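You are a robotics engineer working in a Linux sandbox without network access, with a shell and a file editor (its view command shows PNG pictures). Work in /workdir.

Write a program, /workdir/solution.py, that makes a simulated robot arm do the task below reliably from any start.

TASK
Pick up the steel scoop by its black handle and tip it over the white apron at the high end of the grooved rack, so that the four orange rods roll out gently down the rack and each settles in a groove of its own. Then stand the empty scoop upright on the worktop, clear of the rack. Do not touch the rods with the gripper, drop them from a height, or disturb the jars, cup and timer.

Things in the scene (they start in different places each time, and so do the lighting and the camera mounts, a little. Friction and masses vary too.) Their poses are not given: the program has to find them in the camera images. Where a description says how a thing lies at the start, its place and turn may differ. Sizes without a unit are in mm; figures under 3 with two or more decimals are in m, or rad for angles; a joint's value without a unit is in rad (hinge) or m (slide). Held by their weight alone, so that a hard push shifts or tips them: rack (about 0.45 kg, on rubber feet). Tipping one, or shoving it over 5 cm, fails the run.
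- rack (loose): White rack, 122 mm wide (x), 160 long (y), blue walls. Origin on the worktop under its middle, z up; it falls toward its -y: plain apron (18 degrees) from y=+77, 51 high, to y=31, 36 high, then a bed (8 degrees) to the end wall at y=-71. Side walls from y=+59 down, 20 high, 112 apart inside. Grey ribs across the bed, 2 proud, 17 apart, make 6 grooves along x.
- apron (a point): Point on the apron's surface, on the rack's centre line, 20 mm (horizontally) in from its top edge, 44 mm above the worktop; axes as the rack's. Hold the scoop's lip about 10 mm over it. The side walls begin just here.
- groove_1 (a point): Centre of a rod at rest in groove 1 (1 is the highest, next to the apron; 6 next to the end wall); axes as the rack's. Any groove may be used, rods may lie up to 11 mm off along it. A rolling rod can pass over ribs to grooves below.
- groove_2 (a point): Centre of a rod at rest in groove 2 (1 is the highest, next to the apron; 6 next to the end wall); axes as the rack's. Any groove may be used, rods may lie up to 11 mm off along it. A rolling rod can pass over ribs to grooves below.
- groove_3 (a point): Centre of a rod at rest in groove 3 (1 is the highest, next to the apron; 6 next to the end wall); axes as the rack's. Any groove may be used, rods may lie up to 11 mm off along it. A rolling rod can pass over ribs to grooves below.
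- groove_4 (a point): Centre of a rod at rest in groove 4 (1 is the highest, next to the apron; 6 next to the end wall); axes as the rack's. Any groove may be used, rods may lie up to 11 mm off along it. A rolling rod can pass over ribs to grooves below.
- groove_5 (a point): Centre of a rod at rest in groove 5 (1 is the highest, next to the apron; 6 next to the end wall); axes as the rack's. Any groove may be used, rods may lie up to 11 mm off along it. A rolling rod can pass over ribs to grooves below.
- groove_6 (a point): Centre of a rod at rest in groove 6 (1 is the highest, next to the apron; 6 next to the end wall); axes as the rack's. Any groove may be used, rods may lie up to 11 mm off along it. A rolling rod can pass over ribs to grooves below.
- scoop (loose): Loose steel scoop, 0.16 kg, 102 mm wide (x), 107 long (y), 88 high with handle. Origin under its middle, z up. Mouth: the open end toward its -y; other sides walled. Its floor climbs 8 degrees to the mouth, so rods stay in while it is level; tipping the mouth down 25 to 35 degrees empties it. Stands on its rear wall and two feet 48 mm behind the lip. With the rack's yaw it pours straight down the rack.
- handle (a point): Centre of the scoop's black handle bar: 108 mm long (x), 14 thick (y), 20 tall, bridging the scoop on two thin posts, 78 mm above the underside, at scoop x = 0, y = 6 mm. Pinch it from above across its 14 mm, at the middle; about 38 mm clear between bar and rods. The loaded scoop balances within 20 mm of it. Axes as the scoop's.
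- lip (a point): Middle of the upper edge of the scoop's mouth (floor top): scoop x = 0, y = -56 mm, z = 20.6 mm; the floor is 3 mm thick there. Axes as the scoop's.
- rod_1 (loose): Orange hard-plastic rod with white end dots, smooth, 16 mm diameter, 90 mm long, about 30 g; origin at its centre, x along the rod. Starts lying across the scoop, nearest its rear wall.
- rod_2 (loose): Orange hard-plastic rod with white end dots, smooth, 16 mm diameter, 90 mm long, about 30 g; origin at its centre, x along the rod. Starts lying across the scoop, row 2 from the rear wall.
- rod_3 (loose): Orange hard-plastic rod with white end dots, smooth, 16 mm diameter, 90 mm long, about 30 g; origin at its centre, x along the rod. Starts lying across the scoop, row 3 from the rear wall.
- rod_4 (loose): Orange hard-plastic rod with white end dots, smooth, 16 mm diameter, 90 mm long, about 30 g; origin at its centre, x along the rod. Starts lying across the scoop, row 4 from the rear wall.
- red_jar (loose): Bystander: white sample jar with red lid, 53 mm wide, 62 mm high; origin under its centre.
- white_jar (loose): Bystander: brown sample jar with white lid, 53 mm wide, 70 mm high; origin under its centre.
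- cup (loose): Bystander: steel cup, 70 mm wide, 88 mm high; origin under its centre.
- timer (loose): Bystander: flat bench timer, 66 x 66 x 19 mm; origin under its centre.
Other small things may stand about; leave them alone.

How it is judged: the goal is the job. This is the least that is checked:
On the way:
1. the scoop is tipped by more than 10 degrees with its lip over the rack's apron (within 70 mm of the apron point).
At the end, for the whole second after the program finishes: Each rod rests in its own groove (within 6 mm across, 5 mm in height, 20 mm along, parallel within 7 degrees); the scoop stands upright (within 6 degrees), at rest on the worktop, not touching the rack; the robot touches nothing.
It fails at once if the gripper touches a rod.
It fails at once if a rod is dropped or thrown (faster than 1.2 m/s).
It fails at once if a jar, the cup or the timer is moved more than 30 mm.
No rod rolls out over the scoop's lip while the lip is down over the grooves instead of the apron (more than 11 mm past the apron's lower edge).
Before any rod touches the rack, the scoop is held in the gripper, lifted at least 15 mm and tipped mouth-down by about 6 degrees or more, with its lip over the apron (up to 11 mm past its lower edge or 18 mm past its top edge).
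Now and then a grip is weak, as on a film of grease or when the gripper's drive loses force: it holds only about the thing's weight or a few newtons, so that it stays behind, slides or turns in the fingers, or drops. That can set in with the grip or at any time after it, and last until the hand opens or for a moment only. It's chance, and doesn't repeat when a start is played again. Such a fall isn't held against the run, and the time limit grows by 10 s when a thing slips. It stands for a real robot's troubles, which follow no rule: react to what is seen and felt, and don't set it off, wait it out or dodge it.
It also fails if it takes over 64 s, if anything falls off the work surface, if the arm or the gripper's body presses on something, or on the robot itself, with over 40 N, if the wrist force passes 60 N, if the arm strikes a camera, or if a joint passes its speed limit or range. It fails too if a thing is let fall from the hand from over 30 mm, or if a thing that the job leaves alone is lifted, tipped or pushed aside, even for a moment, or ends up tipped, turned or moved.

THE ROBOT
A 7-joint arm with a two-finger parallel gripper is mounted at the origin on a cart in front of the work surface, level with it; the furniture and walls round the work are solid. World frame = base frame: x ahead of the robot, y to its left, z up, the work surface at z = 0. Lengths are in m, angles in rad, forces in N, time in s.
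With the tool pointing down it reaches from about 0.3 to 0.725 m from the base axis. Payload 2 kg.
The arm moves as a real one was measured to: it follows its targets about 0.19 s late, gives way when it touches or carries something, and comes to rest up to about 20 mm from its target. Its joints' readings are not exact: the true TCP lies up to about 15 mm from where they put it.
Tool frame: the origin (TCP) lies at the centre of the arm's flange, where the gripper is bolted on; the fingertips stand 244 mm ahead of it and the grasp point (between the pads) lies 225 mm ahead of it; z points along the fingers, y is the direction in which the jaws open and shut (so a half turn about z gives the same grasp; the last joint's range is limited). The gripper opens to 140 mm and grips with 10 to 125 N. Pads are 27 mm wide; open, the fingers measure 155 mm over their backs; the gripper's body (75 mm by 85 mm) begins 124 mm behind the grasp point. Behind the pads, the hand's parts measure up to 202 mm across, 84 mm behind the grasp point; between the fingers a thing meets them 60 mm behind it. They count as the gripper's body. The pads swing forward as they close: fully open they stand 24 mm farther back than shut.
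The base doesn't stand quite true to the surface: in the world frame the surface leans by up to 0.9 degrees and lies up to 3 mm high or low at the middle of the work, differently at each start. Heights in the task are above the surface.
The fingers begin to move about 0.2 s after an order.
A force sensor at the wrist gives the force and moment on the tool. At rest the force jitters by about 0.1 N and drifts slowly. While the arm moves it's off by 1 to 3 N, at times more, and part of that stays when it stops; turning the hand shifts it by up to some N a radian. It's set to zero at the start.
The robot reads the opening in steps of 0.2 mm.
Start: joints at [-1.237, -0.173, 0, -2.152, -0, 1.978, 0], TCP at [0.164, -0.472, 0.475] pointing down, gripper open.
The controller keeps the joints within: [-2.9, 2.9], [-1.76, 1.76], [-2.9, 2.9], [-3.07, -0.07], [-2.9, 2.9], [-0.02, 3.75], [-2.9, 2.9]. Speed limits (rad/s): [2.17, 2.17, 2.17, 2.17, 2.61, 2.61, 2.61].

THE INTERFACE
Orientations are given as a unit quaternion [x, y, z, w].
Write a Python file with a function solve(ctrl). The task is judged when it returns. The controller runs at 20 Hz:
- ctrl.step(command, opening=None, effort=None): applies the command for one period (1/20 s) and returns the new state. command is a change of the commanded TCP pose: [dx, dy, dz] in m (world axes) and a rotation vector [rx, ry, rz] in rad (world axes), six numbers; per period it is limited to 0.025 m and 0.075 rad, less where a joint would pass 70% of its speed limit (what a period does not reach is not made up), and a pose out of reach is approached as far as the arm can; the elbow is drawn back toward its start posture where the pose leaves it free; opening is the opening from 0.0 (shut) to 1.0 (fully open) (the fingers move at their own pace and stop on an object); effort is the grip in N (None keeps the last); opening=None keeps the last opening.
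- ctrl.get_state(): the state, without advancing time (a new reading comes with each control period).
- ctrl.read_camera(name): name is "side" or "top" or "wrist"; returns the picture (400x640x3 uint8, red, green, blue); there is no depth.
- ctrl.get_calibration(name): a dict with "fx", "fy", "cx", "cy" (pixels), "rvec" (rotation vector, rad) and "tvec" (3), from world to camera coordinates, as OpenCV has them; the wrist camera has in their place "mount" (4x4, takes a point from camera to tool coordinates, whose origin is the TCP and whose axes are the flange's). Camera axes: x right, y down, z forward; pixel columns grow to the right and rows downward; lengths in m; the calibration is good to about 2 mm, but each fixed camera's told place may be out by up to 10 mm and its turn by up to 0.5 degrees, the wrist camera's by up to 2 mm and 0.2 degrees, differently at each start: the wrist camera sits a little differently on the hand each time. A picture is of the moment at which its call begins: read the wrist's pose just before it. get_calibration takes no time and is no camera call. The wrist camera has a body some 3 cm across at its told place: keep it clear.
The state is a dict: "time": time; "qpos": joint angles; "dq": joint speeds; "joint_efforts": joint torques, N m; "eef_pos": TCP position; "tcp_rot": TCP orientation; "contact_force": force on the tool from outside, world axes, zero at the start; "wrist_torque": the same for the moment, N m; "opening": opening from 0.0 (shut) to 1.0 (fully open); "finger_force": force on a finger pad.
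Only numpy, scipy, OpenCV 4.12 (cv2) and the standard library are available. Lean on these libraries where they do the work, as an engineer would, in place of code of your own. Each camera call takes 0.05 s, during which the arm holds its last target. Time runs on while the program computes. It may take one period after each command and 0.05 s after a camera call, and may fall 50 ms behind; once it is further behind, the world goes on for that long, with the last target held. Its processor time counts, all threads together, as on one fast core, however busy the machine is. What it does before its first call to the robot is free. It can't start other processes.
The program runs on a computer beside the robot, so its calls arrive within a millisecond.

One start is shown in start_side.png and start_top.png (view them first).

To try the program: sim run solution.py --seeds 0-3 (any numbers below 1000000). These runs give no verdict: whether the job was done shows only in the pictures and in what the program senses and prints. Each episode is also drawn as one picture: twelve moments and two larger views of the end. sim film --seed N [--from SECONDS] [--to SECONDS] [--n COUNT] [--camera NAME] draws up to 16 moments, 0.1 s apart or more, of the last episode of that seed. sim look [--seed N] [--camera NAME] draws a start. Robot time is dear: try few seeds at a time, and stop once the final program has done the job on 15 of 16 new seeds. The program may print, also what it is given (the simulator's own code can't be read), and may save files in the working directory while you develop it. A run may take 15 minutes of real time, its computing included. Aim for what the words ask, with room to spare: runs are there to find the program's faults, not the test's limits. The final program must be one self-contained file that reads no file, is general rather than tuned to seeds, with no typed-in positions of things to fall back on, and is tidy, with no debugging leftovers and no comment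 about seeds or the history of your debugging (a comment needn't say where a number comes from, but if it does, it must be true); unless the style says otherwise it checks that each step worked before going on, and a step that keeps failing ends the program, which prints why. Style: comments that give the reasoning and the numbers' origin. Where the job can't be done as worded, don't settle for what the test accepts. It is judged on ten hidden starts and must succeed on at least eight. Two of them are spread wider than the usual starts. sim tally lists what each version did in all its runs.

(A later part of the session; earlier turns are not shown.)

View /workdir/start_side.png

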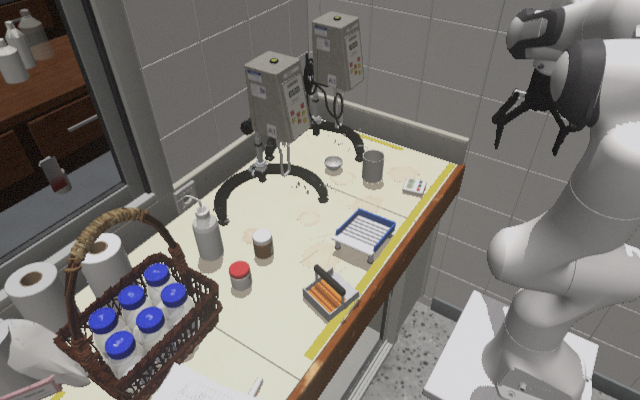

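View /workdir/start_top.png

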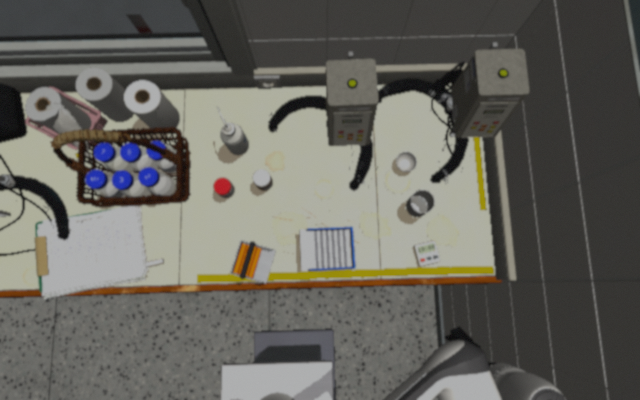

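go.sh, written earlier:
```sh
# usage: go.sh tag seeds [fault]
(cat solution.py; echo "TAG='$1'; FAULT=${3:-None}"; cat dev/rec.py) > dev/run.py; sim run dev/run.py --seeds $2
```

```bash
cd /workdir && cat -n solution.py | sed -n 1,420p
```

```bash
cd /workdir && cat -n solution.py | sed -n 420,900p
```

```bash
cd /workdir && cat dev/go.sh dev/off.py dev/f.py dev/z3.py dev/tr.py; ls data; sim tally
```

```text
     1	"""Pour four rods from a scoop into a grooved rack, then stand the scoop on the worktop.
     2	
     3	The top camera says roughly where the rack and the scoop are. Everything exact comes from
     4	fitting their outlines in the wrist camera: that camera sees the scoop and the rack in one
     5	picture, so the error of the joint readings (up to 15 mm) drops out of the one distance that
     6	matters, lip to apron.
     7	
     8	A loaded scoop spills if it falls from the height of the jars, so it travels just off the
     9	worktop, on a route round whatever the top camera shows standing there. The wrist camera
    10	watches it in the fingers. A small slide is measured and allowed for; after a large one, a
    11	fall, or a loss of grip force, the scoop is set down or found where it fell, and gripped anew.
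    12	
    13	Poses are 4x4 matrices, in metres.
    14	"""
    15	import cv2
    16	import numpy as np
    17	from numpy.linalg import inv, norm
    18	from scipy.spatial.transform import Rotation
    19	
    20	cv2.setNumThreads(1)        # all threads are charged to the robot's clock
    21	MM, DEG = 1e-3, np.pi / 180
    22	
    23	
    24	class Failure(Exception):
    25	    """The job cannot go on."""
    26	
    27	
    28	class Retry(Exception):
    29	    """This hold on the scoop went wrong; a new one may work."""
    30	
    31	
    32	# ---------------------------------------------------------------------------- poses
    33	
    34	def frame(position=(0, 0, 0), rotvec=(0, 0, 0)):
    35	    pose = np.eye(4)
    36	    pose[:3, :3] = cv2.Rodrigues(np.array(rotvec, float))[0]
    37	    pose[:3, 3] = position
    38	    return pose
    39	
    40	
    41	def offset(x=0, y=0, z=0, tip=0):
    42	    """A shift in mm, then a turn about x in degrees (positive: the scoop's mouth goes down)."""
    43	    return frame(np.array([x, y, z]) * MM, (tip * DEG, 0, 0))
    44	
    45	
    46	def transform(pose, points):
    47	    return points @ pose[:3, :3].T + pose[:3, 3]
    48	
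    49	
    50	def difference(a, b):
    51	    """Shift and rotation vector, in world axes, that take pose a to pose b."""
    52	    return np.r_[b[:3, 3] - a[:3, 3], Rotation.from_matrix(b[:3, :3] @ a[:3, :3].T).as_rotvec()]
    53	
    54	
    55	def displaced(pose, change):
    56	    """The inverse of difference()."""
    57	    result = frame(rotvec=change[3:]) @ pose
    58	    result[:3, 3] = pose[:3, 3] + change[:3]
    59	    return result
    60	
    61	
    62	def apart(a, b):
    63	    """Distance in mm and angle in degrees between two poses."""
    64	    change = difference(a, b)
    65	    return norm(change[:3]) / MM, norm(change[3:]) / DEG
    66	
    67	
    68	def heading(pose):
    69	    return np.arctan2(pose[1, 0], pose[0, 0])
    70	
    71	
    72	def lean(pose, other):
    73	    """Angle in degrees between the z axes of two poses."""
    74	    return np.arccos(np.clip(pose[:3, 2] @ other[:3, 2], -1, 1)) / DEG
    75	
    76	
    77	def raised(pose, mm):
    78	    return offset(z=mm) @ pose
    79	
    80	
    81	# ---------------------------------------------------------------------------- shapes
    82	# A model is a list of convex parts, each with the colour channel in which it stands out.
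    83	# Sizes are the task's, except where marked as measured in wrist pictures.
    84	
    85	BED = offset(y=31, z=36, tip=8)         # both slopes of the rack start at the apron's lower edge
    86	APRON = offset(y=31, z=36, tip=18)
    87	
    88	
    89	def box(pose, xs, ys, zs):
    90	    return transform(pose, np.array([(x, y, z) for x in xs for y in ys for z in zs]) * MM)
    91	
    92	
    93	def handle_bar():
    94	    """The 108 x 14 x 20 bar; its edges are rounded by 6.5 mm, its ends by 4 mm (measured)."""
    95	    points = []
    96	    for end in np.linspace(0, np.pi / 2, 3):
    97	        x, radius = 50 + 4 * np.sin(end), 2.5 + 4 * np.cos(end)
    98	        for a in (np.arange(16) + 0.5) * np.pi / 8:
    99	            y = 6 + 0.5 * np.sign(np.cos(a)) + radius * np.cos(a)
   100	            z = 78 + 3.5 * np.sign(np.sin(a)) + radius * np.sin(a)
   101	            points += [(x, y, z), (-x, y, z)]
   102	    return np.array(points) * MM
   103	
   104	
   105	# The walls as they show in the blue channel, which trims their rounded edges (measured).
   106	RACK = [(box(slope, (side * 56.6, side * 60.4), ys, (0, 16.4)), "blue")
   107	        for side in (1, -1) for slope, ys in ((BED, (-108, 2)), (APRON, (0, 28)))]
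   108	RACK.append((box(BED, (-60.4, 60.4), (-108, -103.6), (0, 21)), "blue"))
   109	
   110	# Side profile of the tray: the lip, the two top corners of the wall (measured), the heel.
   111	TRAY_PROFILE = ((-56, 17.6), (-56, 20.6), (-49, 43), (51.7, 30.5), (51, 0))
   112	TRAY = np.array([(x, y, z) for x in (-50.8, 50.8) for y, z in TRAY_PROFILE]) * MM
   113	SCOOP = [(handle_bar(), "dark"), (TRAY, "steel")]
   114	
   115	HANDLE = offset(y=6, z=78)
   116	LIP = offset(y=-56, z=20.6)
   117	DOWN = offset(tip=180)                  # the tool pointing down, its jaws along y
   118	PADS = offset(z=225)                    # the grasp point in the tool frame
   119	# The bar goes 4 mm deeper than the grasp point, which leaves more pad to slide on and
   120	# still keeps the fingertips 25 mm above the rods.
   121	GRASP = HANDLE @ offset(z=221) @ DOWN
   122	
   123	# Search patterns seen from above: (x0, x1, y0, y1 in mm, weight of the mean inside).
   124	RACK_PATTERN = ((54, 63, -76, 56, 0.35), (-63, -54, -76, 56, 0.35), (-63, 63, -78, -69, 0.3),
   125	                (-45, 45, -55, 70, -1), (-60, 60, 66, 80, -0.3))
   126	RODS_PATTERN = ((-35, 35, -35, 35, 1), (-70, 70, -70, 70, -2))     # a long strip scores 0
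   127	BAR_PATTERN = ((-52, 52, -6, 6, 1), (-52, 52, 10, 16, -0.35), (-52, 52, -16, -10, -0.35),
   128	               (58, 66, -6, 6, -0.15), (-66, -58, -6, 6, -0.15))
   129	
   130	
   131	# ---------------------------------------------------------------------------- vision
   132	
   133	GOOD_FIT = 0.7      # share of the visible outline on an edge; true fits mostly reach 0.9
   134	HELD_FIT = 0.55     # in the fingers less shows, and a smudged lens can hide where they are
   135	LEVEL = (30, 30, 30, 1, 1, 20)      # how far a fit may stray from its guess, in mm and degrees
   136	FREE = (30, 30, 30, 20, 20, 20)
   137	REACH_CENTRE, REACH_HALF = (0.52, 0), (220, 520)    # m, mm: what the arm reaches ahead of it
   138	
   139	
   140	class View:
   141	    """One picture and the pose of the camera that took it."""
   142	
   143	    def __init__(self, image, calibration, camera):
   144	        self.focal = np.array([calibration["fx"], calibration["fy"]])
   145	        self.centre = np.array([calibration["cx"], calibration["cy"]])
   146	        self.image, self.to_camera = image, inv(camera)
   147	        red, green, blue = cv2.split(image.astype(np.float32))
   148	        value = cv2.max(cv2.max(red, green), blue)
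   149	        hsv = cv2.cvtColor(image, cv2.COLOR_RGB2HSV)
   150	        # Shadows are hard, so all but the handle are told by colour ratios. The steel is
   151	        # only a few percent bluer than the worktop and the apron, but it is so in any light.
   152	        tint = np.clip((2 * blue - red - green) / (2 * blue + red + green + 20), -0.07, 0.05)
   153	        blueness = (blue - red) / (blue + red + 20)
   154	        self.channels = {
   155	            "dark": -np.sqrt(value + 10) / 8,
   156	            "blue": np.clip(blueness - 0.1, 0, 0.4) * 2.5,
   157	            "bluish": np.clip(blueness, 0, 0.3),       # for the top camera, which blurs the walls
   158	            "steel": cv2.GaussianBlur(tint, (0, 0), 0.8) * 6,
   159	            "orange": np.float32(cv2.inRange(hsv, (8, 135, 60), (21, 255, 255)) > 0),
   160	            # The black fingers fill the darkest fifth of a wrist picture; glare lifts their level.
   161	            "fingers": np.float32(cv2.blur(value, (3, 3)) < np.percentile(value[::8, ::8], 10) + 20),
   162	        }
   163	
   164	    def project(self, pose, points):
   165	        seen = transform(self.to_camera @ pose, points)
   166	        return seen[:, :2] / seen[:, 2:] * self.focal + self.centre
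   167	
   168	    def sample(self, channel, pixels):
   169	        pixels = np.float32(pixels)
   170	        return cv2.remap(self.channels[channel], pixels[..., 0], pixels[..., 1],
   171	                         cv2.INTER_LINEAR, borderMode=cv2.BORDER_REPLICATE)
   172	
   173	    def plan(self, channel, pose, xs, ys):
   174	        """The channel on the grid xs by ys (mm) in the xy plane of a pose; rows follow y."""
   175	        x, y = np.meshgrid(xs, ys)
   176	        points = np.c_[x.ravel(), y.ravel(), np.zeros(x.size)] * MM
   177	        return self.sample(channel, self.project(pose, points).reshape(*x.shape, 2))
   178	
   179	    def scan(self, channel, pattern, centre, half, cell, headings):
   180	        """Search the level plane round a point: the best (score, pose) per heading, best first."""
   181	        size = int(max(np.hypot(max(-x0, x1), max(-y0, y1)) for x0, x1, y0, y1, _ in pattern) / cell)
   182	        xs, ys = (np.arange(-(h // cell) - size, h // cell + size + 1) * cell for h in half)
   183	        plan = self.plan(channel, frame(centre), xs, ys)
   184	        u, v = np.meshgrid(*[np.arange(-size, size + 1) * cell] * 2)
   185	        found = []
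   186	        for a in headings:
   187	            x, y = u * np.cos(a) + v * np.sin(a), v * np.cos(a) - u * np.sin(a)
   188	            kernel = np.zeros(u.shape, np.float32)
   189	            for x0, x1, y0, y1, weight in pattern:
   190	                inside = (x >= x0) & (x <= x1) & (y >= y0) & (y <= y1)
   191	                kernel[inside] += weight / inside.sum()
   192	            _, score, _, (i, j) = cv2.minMaxLoc(cv2.matchTemplate(plan, kernel, cv2.TM_CCORR))
   193	            place = centre + np.array([xs[i + size], ys[j + size], 0]) * MM
   194	            found.append((score, frame(place, (0, 0, a))))
   195	        return sorted(found, key=lambda item: -item[0])
   196	
   197	    def outline(self, model, pose, lip):
   198	        """Per part: visible points on its outline, their pixels, outward normals, its channel."""
   199	        hulls = []
   200	        for vertices, _ in model:
   201	            pixels = self.project(pose, vertices)
   202	            order = cv2.convexHull(np.float32(pixels), returnPoints=False)[:, 0]
   203	            sides = np.roll(pixels[order], -1, 0) - pixels[order]
   204	            lengths = np.maximum(norm(sides, axis=1), 1e-9)
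   205	            normals = np.c_[sides[:, 1], -sides[:, 0]] / lengths[:, None]
   206	            hulls.append((vertices[order], lengths, normals, (normals * pixels[order]).sum(1)))
   207	        for k, (corners, lengths, normals, _) in enumerate(hulls):
   208	            channel = model[k][1]
   209	            ends = np.r_[0, np.cumsum(lengths)]
   210	            along = np.arange(0.01, ends[-1], 2.5)          # a point every 2.5 pixels
   211	            side = np.searchsorted(ends, along) - 1
   212	            share = (along - ends[side]) / lengths[side]
   213	            points = corners[side] + share[:, None] * (np.roll(corners, -1, 0) - corners)[side]
   214	            pixels, outward = self.project(pose, points), normals[side]
   215	            # No edge shows under the fingers, against a part of the same colour, or behind
   216	            # a part listed earlier. The handle is as black inside as the fingers are.
   217	            probes = np.array([3] if channel == "dark" else [3, -3])
   218	            beside = pixels[:, None] + probes[:, None] * outward[:, None]
   219	            seen = self.sample("fingers", beside).max(1) < 0.5
   220	            if channel == "steel":      # nor at the lip while a rod is rolling away from it
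   221	                beyond = pixels[:, None] + np.arange(0, 9, 2)[:, None] * outward[:, None]
   222	                seen &= self.sample("orange", beyond).max(1) < 0.5
   223	                seen &= lip | (points[:, 1] > -52 * MM)
   224	            for m, (_, _, other_normals, limits) in enumerate(hulls):
   225	                if m < k or (m > k and model[m][1] == channel):
   226	                    seen &= ((pixels + outward) @ other_normals.T - limits).max(1) > 0.3
   227	            if seen.any():
   228	                yield points[seen], pixels[seen], outward[seen], channel
   229	
   230	    def edges(self, pixels, normals, channel, reach):
   231	        """Where the channel falls most steeply along each normal, and whether that is an edge."""
   232	        steps = np.arange(-reach - 1, reach + 1.1, 0.5)
   233	        profile = self.sample(channel, pixels[:, None] + steps[:, None] * normals[:, None])
   234	        fall, steps = profile[:, :-2] - profile[:, 2:], steps[1:-1]
   235	        best = np.argmax((fall * np.exp(-0.5 * (steps / reach) ** 2))[:, 1:-1], 1) + 1
   236	        before, peak, after = (fall[np.arange(len(best)), best + k] for k in (-1, 0, 1))
   237	        between = 0.5 * (before - after) / np.minimum(before - 2 * peak + after, -1e-6)
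   238	        return steps[best] + 0.5 * np.clip(between, -1, 1), peak > 0.05
   239	
   240	    def fit(self, model, guess, slack, reaches=(8, 5, 3, 2), lip=True):
   241	        """Pull a model's outline onto the picture's edges. Returns the pose and its score.
   242	
   243	        Each pass searches `reach` pixels to either side, then solves the linearised problem
   244	        with Cauchy weights; this has to fit in the 50 ms that follow a camera call.
   245	        `lip=False` leaves out the scoop's lip, which the rack's grey ribs can pass for.
   246	        """
   247	        def pose(x):
   248	            return guess @ frame(x[:3] * MM, x[3:] * DEG)
   249	
   250	        x, score, prior = np.zeros(6), 0.0, np.diag(2 / np.array(slack))
   251	        for reach in reaches:
   252	            parts = [(points, pixels, normals, *self.edges(pixels, normals, channel, reach))
   253	                     for points, pixels, normals, channel in self.outline(model, pose(x), lip)]
   254	            if sum(len(part[0]) for part in parts) < 60:    # too little in view to tell
   255	                return guess, 0.0
   256	            points, pixels, normals, gaps, found = map(np.concatenate, zip(*parts))
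   257	            jacobian = np.array([((self.project(pose(x + 0.1 * e), points) - pixels) * normals).sum(1)
   258	                                 for e in np.eye(6)]).T / 0.1
   259	            step = np.zeros(6)
   260	            for _ in range(6):
   261	                weights = found / np.hypot(1, (jacobian @ step - gaps) / (reach / 3))
   262	                step = np.linalg.lstsq(np.r_[jacobian * weights[:, None], prior],
   263	                                       np.r_[gaps * weights, -prior @ x], rcond=None)[0]
   264	            x += step
   265	            score = np.mean(found & (abs(jacobian @ step - gaps) < 1))
   266	        return pose(x), score
   267	
   268	
   269	def survey(view):
   270	    """Rough poses of the rack and of the scoop (without its heading) from the top camera."""
   271	    # Bottle caps are as blue as the rack, but thick where its walls are 2 or 3 pixels wide.
   272	    caps = cv2.erode(np.uint8(view.channels["blue"] > 0.3), np.ones((7, 7)))
   273	    view.channels["bluish"][cv2.dilate(caps, np.ones((21, 21))) > 0] = 0
   274	    # Each is sought at its own height: the walls' middle is 45 mm up, the rods' 25.
   275	    rack_score, rack = view.scan("bluish", RACK_PATTERN, np.r_[REACH_CENTRE, 0.045], REACH_HALF, 4,
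   276	                                 np.arange(0, 360, 8) * DEG)[0]
   277	    rods_score, scoop = view.scan("orange", RODS_PATTERN, np.r_[REACH_CENTRE, 0.025], REACH_HALF, 4, [0])[0]
   278	    if rack_score < 0.03 or rods_score < 0.07:      # a third of the lowest scores seen
   279	        return None
   280	    rack[2, 3] = scoop[2, 3] = 0
   281	    return rack, scoop
   282	
   283	
   284	def find_rack(view, guess):
   285	    centre = guess[:3, 3] + [0, 0, 0.047]
   286	    # The walls are nearly square, so the rough heading may be out by quarter turns.
   287	    turns = np.add.outer([0, 90, 180, 270], np.arange(-9, 10, 3)).ravel() * DEG
   288	    _, walls = view.scan("blue", RACK_PATTERN, centre, (50, 50), 2, heading(guess) + turns)[0]
   289	    return view.fit(RACK, raised(walls, -47), LEVEL)
   290	
   291	
   292	def find_scoop(view, guess, fallen):
   293	    """Find the handle bar near a guess, then fit the whole scoop under it."""
   294	    centre = np.r_[guess[:2, 3], 0.083]
   295	    bars = view.scan("dark", BAR_PATTERN, centre, (80, 80), 2,
   296	                     heading(guess) + np.arange(-90, 90, 5) * DEG)
   297	    best, tried = (guess, 0.0), []
   298	    for _, bar in bars[:12]:
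   299	        if any(apart(bar, other)[0] < 20 and apart(bar, other)[1] < 12 for other in tried):
   300	            continue
   301	        tried.append(bar)
   302	        if not fallen:
   303	            # The bar looks the same both ways round; the rods lie against the rear wall.
   304	            front, rear = (view.plan("orange", raised(bar, -58), np.arange(-40, 40, 2),
   305	                                     side * np.arange(24, 42, 2)).mean() for side in (-1, 1))
   306	            if front > rear:
   307	                bar = bar @ frame(rotvec=(0, 0, np.pi))
   308	        # A fallen scoop may have come to rest with its mouth up on the rack.
   309	        for tip in (0, -10, -20, -30, -40, 10) if fallen else (0,):
   310	            pose, _ = view.fit(SCOOP[:1], bar @ offset(tip=tip) @ inv(HANDLE), (30, 30, 30, 0.3, 1, 20))
   311	            best = max(best, view.fit(SCOOP, pose, FREE if fallen else LEVEL), key=lambda fit: fit[1])
   312	            if best[1] > 0.9:
   313	                return best
   314	    return best
   315	
   316	
   317	def holds_rods(view, scoop):
   318	    """Look at the part of the floor that the fingers never hide; one rod covers a sixth of it."""
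   319	    floor = view.plan("orange", scoop @ offset(z=21), np.arange(-38, -15, 2), np.arange(-48, 46, 2))
   320	    return floor.mean() > 0.05
   321	
   322	
   323	def filled_grooves(view, rack):
   324	    """Numbers of the grooves in which a rod shows on both sides of the centre line."""
   325	    axes = rack @ BED @ offset(z=8)
   326	    centres = -95 + 17 * np.arange(5, -1, -1)       # the last rod lies against the end wall
   327	    return [number for number, y in enumerate(centres, 1)
   328	            if view.plan("orange", axes, [-28, 28], y + np.arange(-4, 5)).mean(0).min() > 0.8]
   329	
   330	
   331	# ---------------------------------------------------------------------------- routes
   332	# Seen from above, a pose is a spot: (x, y, heading).
   333	
   334	FOOTPRINT = np.array([(x, y) for x in np.linspace(-54, 54, 10) for y in np.linspace(-56, 52, 10)]) * MM
   335	RACK_HALF = np.array([61, 80]) * MM
   336	ENTRY_GAP = 18      # mm from the rack at which the scoop rises; it tracks to about 8 in motion
   337	
   338	
   339	def spot_of(pose):
   340	    return np.r_[pose[:2, 3], heading(pose)]
   341	
   342	
   343	def footprints(spots):
   344	    """Points that cover the scoop, in an array (spots, points, 2)."""
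   345	    spots = np.atleast_2d(spots)
   346	    (x, y), c, s = FOOTPRINT.T, np.cos(spots[:, 2:]), np.sin(spots[:, 2:])
   347	    return np.stack([c * x - s * y, s * x + c * y], 2) + spots[:, None, :2]
   348	
   349	
   350	def rack_gap(spots, rack):
   351	    """Distance in mm from the scoop at each spot to the rack; 0 where they overlap."""
   352	    local = (footprints(spots) - rack[:2, 3]) @ rack[:2, :2]
   353	    return norm(np.maximum(abs(local) - RACK_HALF, 0), axis=2).min(1) / MM
   354	
   355	
   356	class Worktop:
   357	    """A map of the distance to everything that stands about, except the rack and the scoop."""
   358	
   359	    CELL = 3    # mm, about a pixel of the top camera
   360	
   361	    def __init__(self, view, shift, rack, scoop):
   362	        """`shift` takes the top camera's idea of a place to the wrist camera's."""
   363	        # Lids, steel and the stands are bluer, redder or far darker than the worktop near
   364	        # them; stains and tape are yellower, and shadows change the colour little.
   365	        logs = np.log(cv2.blur(view.image, (2, 2)) + 5.0)
   366	        contrast = np.zeros(logs.shape[:2], bool)
   367	        for mix, least in (((-0.5, -0.5, 1), 0.045), ((1, -1, 0), 0.4), ((0, -0.25, 0), 0.28)):
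   368	            mixed = logs @ mix
   369	            levels = np.uint8(np.clip(128 + 200 * (mixed - np.median(mixed)), 0, 255))
   370	            contrast |= levels - cv2.medianBlur(levels, 71).astype(float) > 200 * least
   371	        disc = cv2.getStructuringElement(cv2.MORPH_ELLIPSE, (7, 7))
   372	        view.channels["things"] = cv2.morphologyEx(np.float32(contrast), cv2.MORPH_OPEN, disc)
   373	
   374	        # The map is drawn at the height of the jars' lids, so these fall over their own feet.
   375	        xs, ys = (np.arange(-h - 100, h + 100, self.CELL) for h in REACH_HALF)
   376	        free = np.uint8(view.plan("things", frame(np.r_[REACH_CENTRE - shift, 0.065]), xs, ys) < 0.5)
   377	        self.corner = REACH_CENTRE + np.array([xs[0], ys[0]]) * MM
   378	        for pose, (x, y) in ((rack, (80, 100)), (scoop, (74, 76))):     # with 20 mm for parallax
   379	            corners = self.cells(box(pose, (-x, x), (-y, y), (0,))[:, :2])
   380	            cv2.fillConvexPoly(free, cv2.convexHull(np.int32(corners)), 1)
   381	        self.distance = cv2.distanceTransform(free, cv2.DIST_L2, 5) * self.CELL
   382	
   383	    def cells(self, points):
   384	        return np.float32((points - self.corner) / MM / self.CELL)
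   385	
   386	    def gap(self, spots):
   387	        """Distance in mm from the scoop at each spot to the nearest thing."""
   388	        return cv2.remap(self.distance, self.cells(footprints(spots)), None, cv2.INTER_LINEAR,
   389	                         borderMode=cv2.BORDER_REPLICATE).min(1)
   390	
   391	    def crowding(self, spots):
   392	        """Cost of coming within 35 mm of things: that covers the map's error and the arm's."""
   393	        nearness = np.maximum(35 - self.gap(spots), 0) ** 2
   394	        return nearness.max() + nearness.mean()
   395	
   396	    def entry(self, pouring, rack):
   397	        """The spot beside the rack from which the scoop can slide in over the apron."""
   398	        options = []
   399	        for angle in (0, 25, -25, 50, -50, 75, -75, 90, -90):     # from straight behind to sideways
   400	            way = np.r_[rack[:2, :2] @ (np.sin(angle * DEG), np.cos(angle * DEG)), 0]
   401	            spots = pouring + np.arange(0, 200, 2)[:, None] * MM * way
   402	            end = np.argmax(rack_gap(spots, rack) >= ENTRY_GAP)
   403	            options.append((self.crowding(spots[:end + 1]) + 2 * end, spots[end]))
   404	        return min(options, key=lambda option: option[0])[1]
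   405	
   406	    def route(self, start, goal, rack):
   407	        """Spots to pass on the way from start to goal: the goal, after a detour if one pays."""
   408	        start, goal = start.copy(), goal.copy()
   409	        goal[2] = start[2] + (goal[2] - start[2] + np.pi) % (2 * np.pi) - np.pi
   410	        routes = [[goal]]
   411	        for share in (0, 0.5, 1):
   412	            for dx in range(-80, 81, 40):
   413	                for dy in (-40, 0, 40):
   414	                    routes.append([start + share * (goal - start) + (dx * MM, dy * MM, 0), goal])
   415	
   416	        def cost(stops):
   417	            legs = list(zip([start] + stops, stops))
   418	            spots = np.vstack([np.linspace(a, b, 20) for a, b in legs])
   419	            length = sum(norm((b - a)[:2]) / MM + 40 for a, b in legs)      # a stop costs 40 mm
   420	            intrusion = max(0, ENTRY_GAP - 2 - rack_gap(spots, rack).min())
```

```text
   420	            intrusion = max(0, ENTRY_GAP - 2 - rack_gap(spots, rack).min())
   421	            return length + self.crowding(spots) + 4 * intrusion ** 2
   422	
   423	        return min(routes, key=cost)
   424	
   425	
   426	# ---------------------------------------------------------------------------- arm
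   427	
   428	LAG = 0.2           # s by which the arm follows its targets
   429	PUSH_LIMIT = 20     # N; half of what fails the run, and far more than the job needs
   430	
   431	
   432	class Arm:
   433	    """Smooth moves of the tool, with an integrator against joint friction and sag."""
   434	
   435	    def __init__(self, ctrl):
   436	        self.ctrl = ctrl
   437	        self.calibration = ctrl.get_calibration("wrist")
   438	        self.state = ctrl.get_state()
   439	        self.target = self.commanded = self.pose()
   440	        self.history = [(self.state["time"], self.target)]
   441	        self.correction = np.zeros(6)
   442	        self.watch = None       # called after every period, while something is held
   443	
   444	    def pose(self):
   445	        return frame(self.state["eef_pos"], Rotation.from_quat(self.state["tcp_rot"]).as_rotvec())
   446	
   447	    def now(self):
   448	        self.state = self.ctrl.get_state()
   449	        return self.state["time"]
   450	
   451	    def look(self):
   452	        self.now()
   453	        return View(self.ctrl.read_camera("wrist"), self.calibration,
   454	                    self.pose() @ self.calibration["mount"])
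   455	
   456	    def step(self, gain=0.0, opening=None, effort=None):
   457	        """Command the target for one period.
   458	
   459	        Friction leaves the arm some 5 mm and 1 to 3 degrees off. The error is taken against
   460	        the target of LAG ago, so that mere lateness is not integrated. With 4 periods of
   461	        delay the loop would ring at a gain of 0.35; callers stay under half of that.
   462	        """
   463	        time = self.now()
   464	        self.history.append((time, self.target))
   465	        while self.history[1][0] <= time - LAG + 0.01:
   466	            del self.history[0]
   467	        limit = np.repeat([6 * MM, 1.2 * DEG], 3)
   468	        error = np.clip(difference(self.pose(), self.history[0][1]), -limit, limit)
   469	        self.correction = np.clip(self.correction + gain * error, -4 * limit, 4 * limit)
   470	        change = difference(self.commanded, displaced(self.target, self.correction))
   471	        change /= max(1, norm(change[:3]) / 0.024, norm(change[3:]) / 0.07)     # the step limits
   472	        before = self.state["contact_force"]
   473	        self.state = self.ctrl.step(change, opening, effort)
   474	        self.commanded = displaced(self.commanded, change)
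   475	        # Twice over the limit, and growing: the fingers' closing gives a single short spike.
   476	        if PUSH_LIMIT < norm(before) < norm(self.state["contact_force"]):
   477	            self.stop()
   478	            raise Retry("the hand pushed against something")
   479	        if self.watch:
   480	            self.watch()
   481	
   482	    def stop(self):
   483	        """Stay where the arm really is, and stop pressing on anything."""
   484	        self.target = self.pose()
   485	        self.history = [(self.state["time"], self.target)]
   486	
   487	    def move(self, goal, pivot=np.eye(4), speed=0.15, spin=30, gain=0.08, opening=None, ease=True):
   488	        """Bring the frame `pivot` (in the tool) straight to `goal`, at mean m/s and degrees/s."""
   489	        start, began = self.target @ pivot, self.now()
   490	        change = difference(start, goal)
   491	        distance = norm(change[:3])
   492	        duration = max(distance / speed, norm(change[3:]) / DEG / spin, 0.1)
   493	        if ease:    # peak acceleration 0.6 m/s^2, under half of what would start the rods rolling
   494	            duration = max(duration, np.pi * np.sqrt(distance / (2 * 0.6)))
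   495	        share = 0
   496	        while share < 1:    # by the clock, since pictures on the way take periods too
   497	            share = min(1, (self.now() - began + 0.05) / duration)
   498	            done = (1 - np.cos(np.pi * share)) / 2 if ease else share
   499	            self.target = displaced(start, done * change) @ inv(pivot)
   500	            self.step(gain, opening)
   501	
   502	    def wait(self, seconds, gain=0.0):
   503	        until = self.now() + seconds
   504	        while self.now() < until - 0.01:
   505	            self.step(gain)
   506	
   507	    def settle(self, pivot, within, timeout):
   508	        """Wait for the pivot to come within some mm of its target, or for the timeout."""
   509	        self.wait(LAG + 0.1, gain=0.12)
   510	        until = self.now() + timeout
   511	        while True:
   512	            distance, angle = apart(self.pose() @ pivot, self.target @ pivot)
   513	            if (distance < within and angle < 0.4 * within) or self.now() > until:
   514	                return
   515	            self.step(gain=0.15)
   516	
   517	
   518	# ---------------------------------------------------------------------------- the job
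   519	
   520	GRIP_FORCE = 80     # N; the loaded scoop weighs 2.7 N
   521	AJAR = 0.42         # 59 mm: 22 mm of room each side of the bar, yet within the tray's outline
   522	SHUT = 0.04         # on the bar the opening reads 0.08; at half of that the bar is gone
   523	CARRY_HEIGHT = 22   # mm; the bar can slide 30 on the pads, so a slipping scoop lands still guided
   524	ENTRY_HEIGHT = 45   # mm; the level tray's mouth then passes 9 mm over the apron's top edge
   525	LOOK_HEIGHT = 400   # mm of flange height: the open fingers pass 90 mm over the cup
   526	ATTEMPTS = 8        # about as many as the time limit has room for
   527	
   528	# The lip's path, in mm in the rack frame. It starts at y = 60, over the apron and just short
   529	# of the side walls, so that a sideways error on arriving cannot make it hit them. Where a jar
   530	# stands in the way behind, it starts further in; at y = 44 the feet near the apron's top edge.
   531	START_YS = (60, 56, 52, 48, 44)
   532	OVER_WALLS = 8      # mm more height that takes the mouth over the side walls, 64 high
   533	# The tray's underside has to clear the apron's top edge, 51 high, so the lip starts high and
   534	# sinks to 10 mm over the apron only as it tips.
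   535	START_HEIGHT, START_TIP = 61, 4
   536	# Stages: (lip y, lip height, tip, degrees per second). The front rod leaves at about 10 degrees.
   537	# The feet show through the floor and hold the other three back until 17 to 22; they then come
   538	# together, and fast enough to climb on one another. So by then the lip has gone on to the foot
   539	# of the apron, which takes a fifth off their speed, and the side walls guide them from the start.
   540	GENTLE_POUR = ((60, 56.5, 11, 4), (54, 55, 13, 3.5), (44, 52, 16, 3.5), (44, 49.5, 19, 3.5),
   541	               (44, 49.5, 26, 4), (44, 49.5, 35, 6))
   542	# A slow rod can stop at the feet. Once it has rolled back, a quicker tip gives it more run-up.
   543	BRISK_POUR = ((60, 56.5, 20, 15), (60, 55.5, 26, 15), (60, 55.5, 35, 6))
   544	
   545	
   546	class Job:
   547	    def __init__(self, ctrl):
   548	        self.ctrl = ctrl
   549	        self.arm = Arm(ctrl)
   550	        self.rack = self.scoop = None       # latest poses in the world
   551	        self.home = None                    # where the scoop first stood: known to be free
   552	        self.worktop = self.entry = None    # the map, and the spot where the scoop meets the rack
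   553	        self.start_y, self.extra_height = START_YS[0], 0
   554	        self.held = None                    # the scoop's pose in the tool frame, while gripped
   555	        self.gripped = None                 # ... and as it was when last known to be firm
   556	        self.slid = False                   # whether it has already slid during this hold
   557	        self.loaded = True                  # whether rods were in it when last seen
   558	        self.grooves = []                   # the grooves last seen filled
   559	        self.last_look, self.doubts = 0.0, 0
   560	
   561	    def say(self, text):
   562	        print(f"{self.arm.now():5.1f} s: {text}")
   563	
   564	    # ---- finding things
   565	
   566	    def find_things(self):
   567	        calibration = self.ctrl.get_calibration("top")
   568	        camera = inv(frame(calibration["tvec"], calibration["rvec"]))
   569	        for _ in range(3):
   570	            view = View(self.ctrl.read_camera("top"), calibration, camera)
   571	            rough = survey(view)
   572	            if rough:
   573	                break
   574	        else:
   575	            raise Failure("the top camera does not show both the rack and the rods")
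   576	        self.rack, self.scoop = rough
   577	        self.inspect_rack()
   578	        self.inspect_scoop()
   579	        # What the top camera found of the scoop was the rods, whose middle is at y = 16.
   580	        shift = (self.rack - rough[0] + self.scoop @ offset(y=16) - rough[1])[:2, 3] / 2
   581	        self.worktop = Worktop(view, shift, self.rack, self.scoop)
   582	        for y in START_YS:
   583	            self.start_y, self.extra_height = y, 0 if y == START_YS[0] else OVER_WALLS
   584	            pouring = spot_of(self.lip_at() @ inv(LIP))
   585	            if self.worktop.gap(pouring)[0] > 15:
   586	                break
   587	        self.entry = self.worktop.entry(pouring, self.rack)
   588	
   589	    def inspect(self, name, guess, finder):
   590	        """Look down on a thing with the hand open, from other places too if it does not fit."""
   591	        turn = np.clip(heading(guess), -1, 1)       # well inside the last joint's range
   592	        spot = frame(np.r_[guess[:2, 3], 0], (0, 0, turn))
   593	        # The fingers hide the lower part of the picture, so the hand stands a little beyond.
   594	        for x, y in ((30, 0), (0, -30), (55, -20)):
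   595	            self.arm.move(spot @ offset(x, y, LOOK_HEIGHT) @ DOWN, speed=0.22, spin=45, gain=0, opening=1.0)
   596	            self.arm.wait(2 * LAG)
   597	            view = self.arm.look()
   598	            pose, score = finder(view)
   599	            if score > GOOD_FIT:
   600	                return pose, view
   601	        raise Failure(f"the wrist camera cannot make out the {name}")
   602	
   603	    def inspect_rack(self):
   604	        self.rack, view = self.inspect("rack", self.rack, lambda v: find_rack(v, self.rack))
   605	        return view
   606	
   607	    def inspect_scoop(self):
   608	        fallen = self.home is not None
   609	        self.scoop, view = self.inspect("scoop", self.scoop, lambda v: find_scoop(v, self.scoop, fallen))
   610	        if not fallen:
   611	            self.home = self.scoop
   612	        self.loaded = holds_rods(view, self.scoop)
   613	
   614	    def refit(self, name, model, guess, slack, least=GOOD_FIT):
   615	        """A close look at something whose pose is nearly known."""
   616	        for _ in range(3):
   617	            pose, score = self.arm.look().fit(model, guess, slack)
   618	            if score > least:
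   619	                return pose
   620	            self.arm.wait(0.1)
   621	        raise Retry(f"lost sight of the {name}")
   622	
   623	    def over(self, spot, height):
   624	        """The pose of a level scoop `height` mm above a spot on the worktop."""
   625	        # The worktop is known at the scoop's first place and at the rack; it is flat between.
   626	        along = self.rack[:3, 3] - self.home[:3, 3]
   627	        share = (spot[:2] - self.home[:2, 3]) @ along[:2] / (along[:2] @ along[:2])
   628	        pose = self.home @ frame(rotvec=(0, 0, spot[2] - heading(self.home)))
   629	        pose[:3, 3] = np.r_[spot[:2], self.home[2, 3] + share * along[2] + height * MM]
   630	        return pose
   631	
   632	    def lip_at(self, y=START_YS[0], height=START_HEIGHT, tip=START_TIP):
   633	        """A pose of the lip on its path; by default, where the pour starts."""
   634	        return self.rack @ offset(y=min(y, self.start_y), z=height, tip=tip)
   635	
   636	    def standing(self, scoop):
   637	        """Whether a scoop in this pose is upright on the worktop, as near as can be measured."""
   638	        return lean(scoop, self.home) < 5 and (scoop - self.over(spot_of(scoop), 0))[2, 3] < 4 * MM
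   639	
   640	    def at_rack(self, scoop):
   641	        return rack_gap(spot_of(scoop), self.rack)[0] < 8
   642	
   643	    # ---- watching the grip
   644	
   645	    def feel_grip(self):
   646	        """Raise if the fingers have closed on nothing."""
   647	        self.scoop = self.arm.pose() @ self.held
   648	        if self.arm.state["opening"] < SHUT:
   649	            self.held = None
   650	            raise Retry("the scoop slipped out of the fingers")
   651	
   652	    def see_grip(self):
   653	        """Measure the scoop in the fingers; returns whether it could be made out."""
   654	        view = self.arm.look()
   655	        self.last_look = self.arm.state["time"]
   656	        tool = self.arm.pose()
   657	        pose, score = view.fit(SCOOP, tool @ self.held, FREE, reaches=(6, 3, 2), lip=False)
   658	        if score > HELD_FIT:
   659	            self.held, self.scoop = inv(tool) @ pose, pose
   660	        return score > HELD_FIT
   661	
   662	    def moved_from(self, held, mm, degrees):
   663	        distance, angle = apart(self.held @ HANDLE, held @ HANDLE)
   664	        return distance > mm or angle > degrees
   665	
   666	    def weak(self):
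   667	        return self.arm.state["finger_force"] < GRIP_FORCE / 2
   668	
   669	    def watch_grip(self):
   670	        self.feel_grip()
   671	        if self.weak():
   672	            raise Retry("the grip lost its force")
   673	        # One odd picture may be glare or a shadow: it is checked at once by a second one.
   674	        # In a firm grip the fit stays within about 1 mm and 1 degree.
   675	        if self.doubts or self.arm.now() > self.last_look + 0.19:
   676	            steady = self.see_grip() and not self.moved_from(self.gripped, 3, 3)
   677	            self.doubts = 0 if steady else self.doubts + 1
   678	            if self.doubts > 1:
   679	                raise Retry("the scoop moved in the fingers")
   680	
   681	    def follow_loose_grip(self):
   682	        """While putting a loose scoop down: once it has fallen, the hand must not follow it."""
   683	        self.feel_grip()
   684	        if self.doubts or self.arm.now() > self.last_look + 0.14:
   685	            self.doubts = 0 if self.see_grip() else self.doubts + 1
   686	            if self.doubts > 1 and self.weak():
   687	                self.held = None
   688	                raise Retry("the scoop fell out of the slack fingers")
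   689	
   690	    def trust_grip(self):
   691	        self.gripped, self.doubts, self.arm.watch = self.held, 0, self.watch_grip
   692	
   693	    def grip_is_sound(self):
   694	        """Follow a slipping scoop to where it stops, and judge whether it can be carried so."""
   695	        self.arm.watch = self.feel_grip
   696	        still = 0
   697	        for _ in range(5):
   698	            before = self.held
   699	            self.arm.step()
   700	            still = still + 1 if self.see_grip() and not self.moved_from(before, 1.5, 1.5) else 0
   701	            if still == 2:
   702	                break
   703	        # A hold that slides twice is slippery, whatever its force. And 13 mm down, the bar's
   704	        # lower edge has reached the fingertips.
   705	        again, self.slid = self.slid, True
   706	        return still == 2 and not (again or self.weak() or self.moved_from(inv(GRASP), 12, 6))
   707	
   708	    # ---- steps
   709	
   710	    def grip(self):
   711	        arm = self.arm
   712	        # The joints' error changes from place to place, so the aim is renewed on the way down.
   713	        # At 45 mm back the fingertips are still 12 mm above the bar.
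   714	        if apart(arm.pose() @ PADS, self.scoop @ GRASP @ PADS)[0] > 45:
   715	            arm.move(self.scoop @ offset(z=45) @ GRASP, spin=45, opening=AJAR)
   716	            arm.settle(PADS, within=3, timeout=0.6)
   717	        for _ in range(3):
   718	            self.scoop = self.refit("scoop", SCOOP, self.scoop, FREE)
   719	            distance, angle = apart(arm.pose() @ PADS, self.scoop @ GRASP @ PADS)
   720	            if distance < 4.5 and angle < 2:      # what is left is measured once it is gripped
   721	                break
   722	            arm.move(self.scoop @ GRASP, speed=0.06)
   723	            arm.settle(PADS, within=1.5, timeout=0.8)
   724	        if distance > 7:
   725	            raise Retry("could not bring the fingers round the handle")
   726	
   727	        until = arm.now() + 1.2     # closing from AJAR takes 0.45 s
   728	        while self.weak() and arm.now() < until:
   729	            arm.step(opening=0.0, effort=GRIP_FORCE)
   730	        arm.wait(0.15)
   731	        if not SHUT < arm.state["opening"] < 0.13 or self.weak():
   732	            raise Retry("the fingers did not close firmly on the bar")
   733	        self.scoop = self.refit("scoop", SCOOP, self.scoop, FREE, HELD_FIT)
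   734	        self.held, self.slid = inv(arm.pose()) @ self.scoop, False
   735	        self.trust_grip()
   736	
   737	    def carried(self):
   738	        return self.arm.target @ self.held
   739	
   740	    def tip(self):
   741	        return np.arcsin((inv(self.rack) @ self.carried())[2, 1]) / DEG
   742	
   743	    def over_apron(self):
   744	        x, y, _ = (inv(self.rack) @ self.carried() @ LIP)[:3, 3] / MM
   745	        return abs(x) < 10 and y < 70
   746	
   747	    def level_off(self):
   748	        """Leave the side walls, then tip back over the apron until no rod can roll out."""
   749	        lip, height = self.held @ LIP, START_HEIGHT + 4 + self.extra_height
   750	        self.arm.move(self.lip_at(height=height, tip=self.tip()), lip, speed=0.05, gain=0.12)
   751	        self.arm.move(self.lip_at(height=height), lip, spin=17, gain=0.12)
   752	
   753	    def back_off(self, height):
   754	        """From over the apron to the entry spot."""
   755	        arm, lip = self.arm, self.held @ LIP
   756	        if self.tip() < -6:     # picked up leaning on the rack: levelling lowers the lip, so rise first
   757	            goal = self.over(spot_of(self.carried() @ HANDLE), ENTRY_HEIGHT + 5 + HANDLE[2, 3] / MM)
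   758	            arm.move(raised(arm.target, (goal - self.carried() @ HANDLE)[2, 3] / MM), speed=0.06)
   759	            arm.move(goal, self.held @ HANDLE)
   760	        elif self.over_apron():
   761	            self.level_off()
   762	        arm.move(self.over(self.entry, height + self.extra_height) @ LIP, lip, speed=0.06)
   763	
   764	    def carry_to(self, goal):
   765	        """Lift the scoop a little and take it to a spot. Staying behind shows as a slide."""
   766	        arm = self.arm
   767	        if self.at_rack(self.carried()):
   768	            if self.standing(self.carried()):       # lifting it here could hook the apron's edge
   769	                arm.move(self.over(spot_of(self.carried()), 4), self.held)
   770	                arm.move(self.over(self.entry, 6), self.held, speed=0.06)
   771	            else:
   772	                self.back_off(ENTRY_HEIGHT)
   773	        start = spot_of(self.carried())
   774	        stops = self.worktop.route(start, goal, self.rack)
   775	        arm.move(self.over(start, CARRY_HEIGHT), self.held, speed=0.05, gain=0.12)
   776	        for spot in stops:
   777	            arm.move(self.over(spot, CARRY_HEIGHT), self.held, speed=0.1, gain=0.12)
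   778	
   779	    def aim(self):
   780	        """Bring the lip over the apron, checked against the rack in the same picture."""
   781	        arm = self.arm
   782	        arm.settle(self.held @ LIP, within=3, timeout=0.5)
   783	        for _ in range(4 if self.extra_height else 3):
   784	            lip = self.held @ LIP
   785	            # From an entry far to one side the fingers hide too much of the rack to measure it.
   786	            if abs((inv(self.rack) @ arm.pose() @ lip)[0, 3]) < 30 * MM:
   787	                self.rack = self.refit("rack", RACK, self.rack, LEVEL)
   788	            goal = self.lip_at()
   789	            distance, angle = apart(arm.pose() @ lip, goal)
   790	            if distance < 2.5 and angle < 1.2:
   791	                return
   792	            if self.extra_height and norm((goal - arm.pose() @ lip)[:2, 3]) > 8 * MM:
   793	                goal = raised(goal, 4 + self.extra_height)      # between the walls only from above
   794	            arm.move(goal, lip, speed=0.04, gain=0.12)
   795	            arm.settle(lip, within=1.5, timeout=0.7)
   796	        distance, _ = apart(arm.pose() @ lip, self.lip_at())
   797	        if distance > 6:
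   798	            raise Retry("could not bring the lip over the apron")
   799	
   800	    def check_rack(self):
   801	        """Renew the rack's pose, which seems to shift as the hand turns, and count its rods."""
   802	        view = self.arm.look()
   803	        rack, score = view.fit(RACK, self.rack, LEVEL, reaches=(5, 3, 2))
   804	        if score > GOOD_FIT:
   805	            self.rack = rack
   806	        self.grooves = filled_grooves(view, self.rack)
   807	
   808	    def pour(self):
   809	        arm = self.arm
   810	        if self.slid and self.over_apron():     # a slide broke off the pour: begin again from here
   811	            self.level_off()
   812	        else:
   813	            self.carry_to(self.entry)
   814	            entering = self.over(self.entry, ENTRY_HEIGHT + self.extra_height)
   815	            arm.move(entering, self.held, speed=0.05, gain=0.12)
   816	        for path in (GENTLE_POUR, BRISK_POUR, BRISK_POUR):
   817	            self.aim()
   818	            lip = self.held @ LIP
   819	            for y, height, tip, rate in path:
   820	                arm.move(self.lip_at(y, height, tip), lip, spin=rate, gain=0.15, ease=False)
   821	                if tip > 25:        # time for the last rod to settle
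   822	                    arm.wait(0.6, gain=0.1)
   823	                self.check_rack()
   824	                if tip > 25 and len(self.grooves) == 4:
   825	                    break
   826	            self.back_off(ENTRY_HEIGHT)
   827	            # A rod can hide under the handle; in the level scoop it has rolled into view.
   828	            arm.wait(LAG, gain=0.1)
   829	            self.loaded = holds_rods(arm.look(), arm.pose() @ self.held)
   830	            self.say(f"poured; rods seen in grooves {self.grooves}")
   831	            if not self.loaded:
   832	                return
   833	        raise Retry("a rod stays in the scoop")
   834	
   835	    def lower(self, spot):
   836	        """Lower the scoop until the worktop takes its weight."""
   837	        arm = self.arm
   838	        arm.move(self.over(spot, 8), self.held, speed=0.06)
   839	        arm.wait(LAG + 0.1, gain=0.08)
   840	        hanging = arm.state["contact_force"][2]
   841	        # A scoop that is loose in the fingers gives no push back, so there is also a floor: 2 mm
   842	        # under the height of a fresh grasp. The arm runs on by 4; the rods are 25 further down.
   843	        floor = (self.over(spot, -2) @ GRASP)[2, 3]
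   844	        while (arm.state["contact_force"][2] < hanging + 3.5 and arm.pose()[2, 3] > floor
   845	               and arm.target[2, 3] > floor - 10 * MM):
   846	            arm.target = raised(arm.target, -1)
   847	            arm.step(gain=0.05)
   848	        arm.wait(LAG)
   849	        arm.stop()
   850	
   851	    def put_back(self):
   852	        self.carry_to(spot_of(self.home))
   853	        self.lower(spot_of(self.home))
   854	
   855	    def put_down_now(self):
   856	        """Get a scoop that is not held firmly onto the worktop by the shortest safe way."""
   857	        self.doubts, self.arm.watch = 0, self.follow_loose_grip
   858	        if self.at_rack(self.carried()) and not self.standing(self.carried()):
   859	            self.back_off(ENTRY_HEIGHT - 5)     # a loose scoop rests on the apron anyway
   860	        if not self.standing(self.carried()):
   861	            self.lower(spot_of(self.carried()))
   862	
   863	    def let_go(self):
   864	        arm = self.arm
   865	        arm.watch = self.held = None
   866	        until = arm.now() + 1.5
   867	        while arm.state["opening"] < AJAR - 0.05 and arm.now() < until:
   868	            arm.step(opening=AJAR)
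   869	        if arm.state["opening"] < 0.2:
   870	            raise Failure("the gripper does not open")
   871	
   872	    def recover(self):
   873	        """After trouble: keep the scoop if it is held well, else put it down and open the hand."""
   874	        self.grooves = []
   875	        try:
   876	            if self.held is not None:
   877	                if self.grip_is_sound():
   878	                    self.loaded = holds_rods(self.arm.look(), self.arm.pose() @ self.held)
   879	                    self.say("it is held firmly again; going on with its new place in the fingers")
   880	                    self.trust_grip()
   881	                    return
   882	                self.put_down_now()
   883	        except Retry as trouble:
   884	            self.say(trouble)
   885	        self.let_go()
   886	
   887	    def still_between_fingers(self):
   888	        """Whether a scoop with rods in it stands ready to be gripped again on the spot."""
   889	        view = self.arm.look()
   890	        pose, score = view.fit(SCOOP, self.scoop, FREE)
   891	        aside = (inv(self.arm.pose()) @ pose @ HANDLE)[:2, 3]
   892	        if score < 0.85 or norm(aside) > 12 * MM or not holds_rods(view, pose):
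   893	            return False
   894	        self.scoop = pose
   895	        return True
   896	
   897	    def parked(self):
   898	        return lean(self.scoop, self.home) < 5 and not self.at_rack(self.scoop)
   899	
   900	    def run(self):
```

```text
# usage: go.sh tag seeds [fault]
(cat solution.py; echo "TAG='$1'; FAULT=${3:-None}"; cat dev/rec.py) > dev/run.py; sim run dev/run.py --seeds $2
import sys,pickle,time,glob; sys.path.insert(0,'.')
from solution import *
np.set_printoptions(precision=1,suppress=True,linewidth=170)
def six(T): return np.r_[T[:3,3]/MM,Rotation.from_matrix(T[:3,:3]).as_euler('xyz',degrees=True)].round(1)
def P(s): return frame(s['eef_pos'],Rotation.from_quat(s['tcp_rot']).as_rotvec())
def load(f):
    cal,log,shots=pickle.load(open(f'data/{f}.pkl','rb'))[:3]; return cal,log,[(n,s,im if im.ndim==3 else cv2.imdecode(im,1)) for n,s,im in shots]
def V(cal,sh): return View(sh[2],cal['wrist'],P(sh[1])@cal['wrist']['mount'])
if __name__=='__main__':
  for f in('n1_31855','n1_47397'):
    cal,log,shots=load(f); c=cal['top']
    t=time.process_time();K,S=survey(View(shots[0][2],c,inv(frame(c['tvec'],c['rvec'])))); print(time.process_time()-t)
    K,sc=find_rack(V(cal,shots[1]),K); print(six(K),sc)
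    for fl in(True,False):
        t=time.process_time();S2,sc=find_scoop(V(cal,shots[2]),S,fl); print(six(S2),sc,time.process_time()-t)
    S=S2
    for k in(3,4,5): S,sc=V(cal,shots[k]).fit(SCOOP,S,FREE); print(six(S),sc)
    H=inv(P(shots[5][1]))@S; H0=H
    for sh in shots[6:-1]:
        t=time.process_time(); v=V(cal,sh); T=P(sh[1]); S,sc=v.fit(SCOOP,T@H,FREE,(6,3,2)); H=inv(T)@S; t=time.process_time()-t
        K2,s2=v.fit(RACK,K,LEVEL)
        print(round(sh[1]['time'],2),six(inv(H0@HANDLE)@H@HANDLE),round(sc,2),round(t,3),holds_rods(v,S),six(K2),round(s2,2),filled_grooves(v,K2))
  # top survey over all looks
  for f in open('l.txt'):
    im=cv2.imread(f.strip())[:,:,::-1].copy(); v=View(im,c,inv(frame(c['tvec'],c['rvec']))); r=survey(v)
    print(r and (six(r[0])[[0,1,5]],six(r[1])[:2], round(v.scan("blue", RACK_PATTERN, r[0][:3,3]+[0,0,.045], (120,120), 4,[heading(r[0])])[0][0],2),round(v.scan("orange", RODS_PATTERN, r[1][:3,3]+[0,0,.025], (120,120), 4,[0])[0][0],2)))
import sys; sys.path.insert(0,'dev')
from off import *
f,a,b=sys.argv[1],float(sys.argv[2]),float(sys.argv[3])
cal,log,shots=load(f); tr,F=pickle.load(open(f'data/{f}.pkl','rb'))[3:]
for k,n,sc,T in F:
    t=shots[k][1]['time']
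    if a<t<b: print(round(t,2),n,round(sc,2),six(T),six(inv(T@GRASP@PADS)@P(shots[k][1])@PADS) if n==2 else '')
import sys; sys.path.insert(0,'dev')
from off import *
f=sys.argv[1]; cal,log,shots=load(f); tr,F=pickle.load(open(f'data/{f}.pkl','rb'))[3:]; I=[]
for t in map(float,sys.argv[2:]):
    k,n,sc,T=min([x for x in F if x[1]==2],key=lambda x:abs(shots[x[0]][1]['time']-t)); s=shots[k]
    i=cv2.resize(s[2][135:315,210:390,::-1],None,fx=3.5,fy=3.5,interpolation=cv2.INTER_CUBIC); cv2.putText(i,'%.2f'%s[1]['time'],(5,20),0,.7,(0,0,255),2)
    v=V(cal,s)
    for p,q,nn,ch in v.outline(SCOOP,T,False):
        for u in q: cv2.circle(i,tuple(((u-[210,135]+.5)*3.5).astype(int).tolist()),1,(0,255,0),-1)
    I.append(i)
cv2.imwrite('m.png',np.vstack([np.hstack(I[k:k+3]) for k in(0,3)]))
import sys,pickle,numpy as np
np.set_printoptions(precision=1,suppress=True,linewidth=170)
tr=pickle.load(open(f'data/{sys.argv[1]}.pkl','rb'))[3]
for r in [r for r in tr if float(sys.argv[2])<r[0]<float(sys.argv[3])][::int(sys.argv[4])]: print(round(r[0],2),r[1],r[2][:5],r[3],round(r[4]))
b_28011.pkl
b_90493.pkl
c_28011.pkl
c_71155.pkl
d_31306.pkl
d_58207.pkl
d_82275.pkl
d_90493.pkl
e_71155.pkl
f_48286.pkl
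f_50890.pkl
f_87470.pkl
g_17863.pkl
h_17863.pkl
h_77618.pkl
h_77928.pkl
n1_31855.pkl
n1_47397.pkl
p0.pkl
p1_5003.pkl
p1_5380.pkl
sa_36641.pkl
sa_66546.pkl
sa_71155.pkl
x_A_77928.pkl
x_B_77928.pkl
x_C_77928.pkl
versions 1-7: 12 runs
version 8, dev/run.py: 4 runs, on seeds 22-25; peak wrist force 6 N, highest fall 13 mm, largest shift of a thing to be left alone 0 mm
version 9, dev/run.py: 1 runs, on seeds 21; peak wrist force 4 N, highest fall 13 mm, largest shift of a thing to be left alone 0 mm
version 10, dev/run.py: 1 runs, on seeds 26; peak wrist force 4 N, highest fall 11 mm, largest shift of a thing to be left alone 0 mm
version 11, dev/run.py: 1 runs, on seeds 27; peak wrist force 14 N, highest fall 19 mm, largest shift of a thing to be left alone 0 mm
version 12, dev/run.py: 1 runs, on seeds 28; peak wrist force 21 N, highest fall 21 mm, largest shift of a thing to be left alone 0 mm
version 13, solution.py: 4 runs, on seeds 100-103; peak wrist force 12 N, highest fall 11 mm, largest shift of a thing to be left alone 0 mm
version 14, dev/run.py: 1 runs, on seeds 100; peak wrist force 3 N, highest fall 12 mm, largest shift of a thing to be left alone 0 mm
version 15, solution.py: 4 runs, on seeds 200-203; peak wrist force 5 N, highest fall 15 mm, largest shift of a thing to be left alone 2 mm
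version 16, dev/run.py: 1 runs, on seeds 202; peak wrist force 3 N, highest fall 14 mm, largest shift of a thing to be left alone 0 mm
version 17, dev/run.py: 1 runs, on seeds 202; peak wrist force 3 N, highest fall 7 mm, largest shift of a thing to be left alone 0 mm
version 18, dev/run.py: 1 runs, on seeds 202; peak wrist force 3 N, highest fall 12 mm, largest shift of a thing to be left alone 0 mm
version 19, dev/run.py: 3 runs, on seeds 100-101,202; peak wrist force 6 N, highest fall 11 mm, largest shift of a thing to be left alone 0 mm
The program as it stands hasn't run.
```

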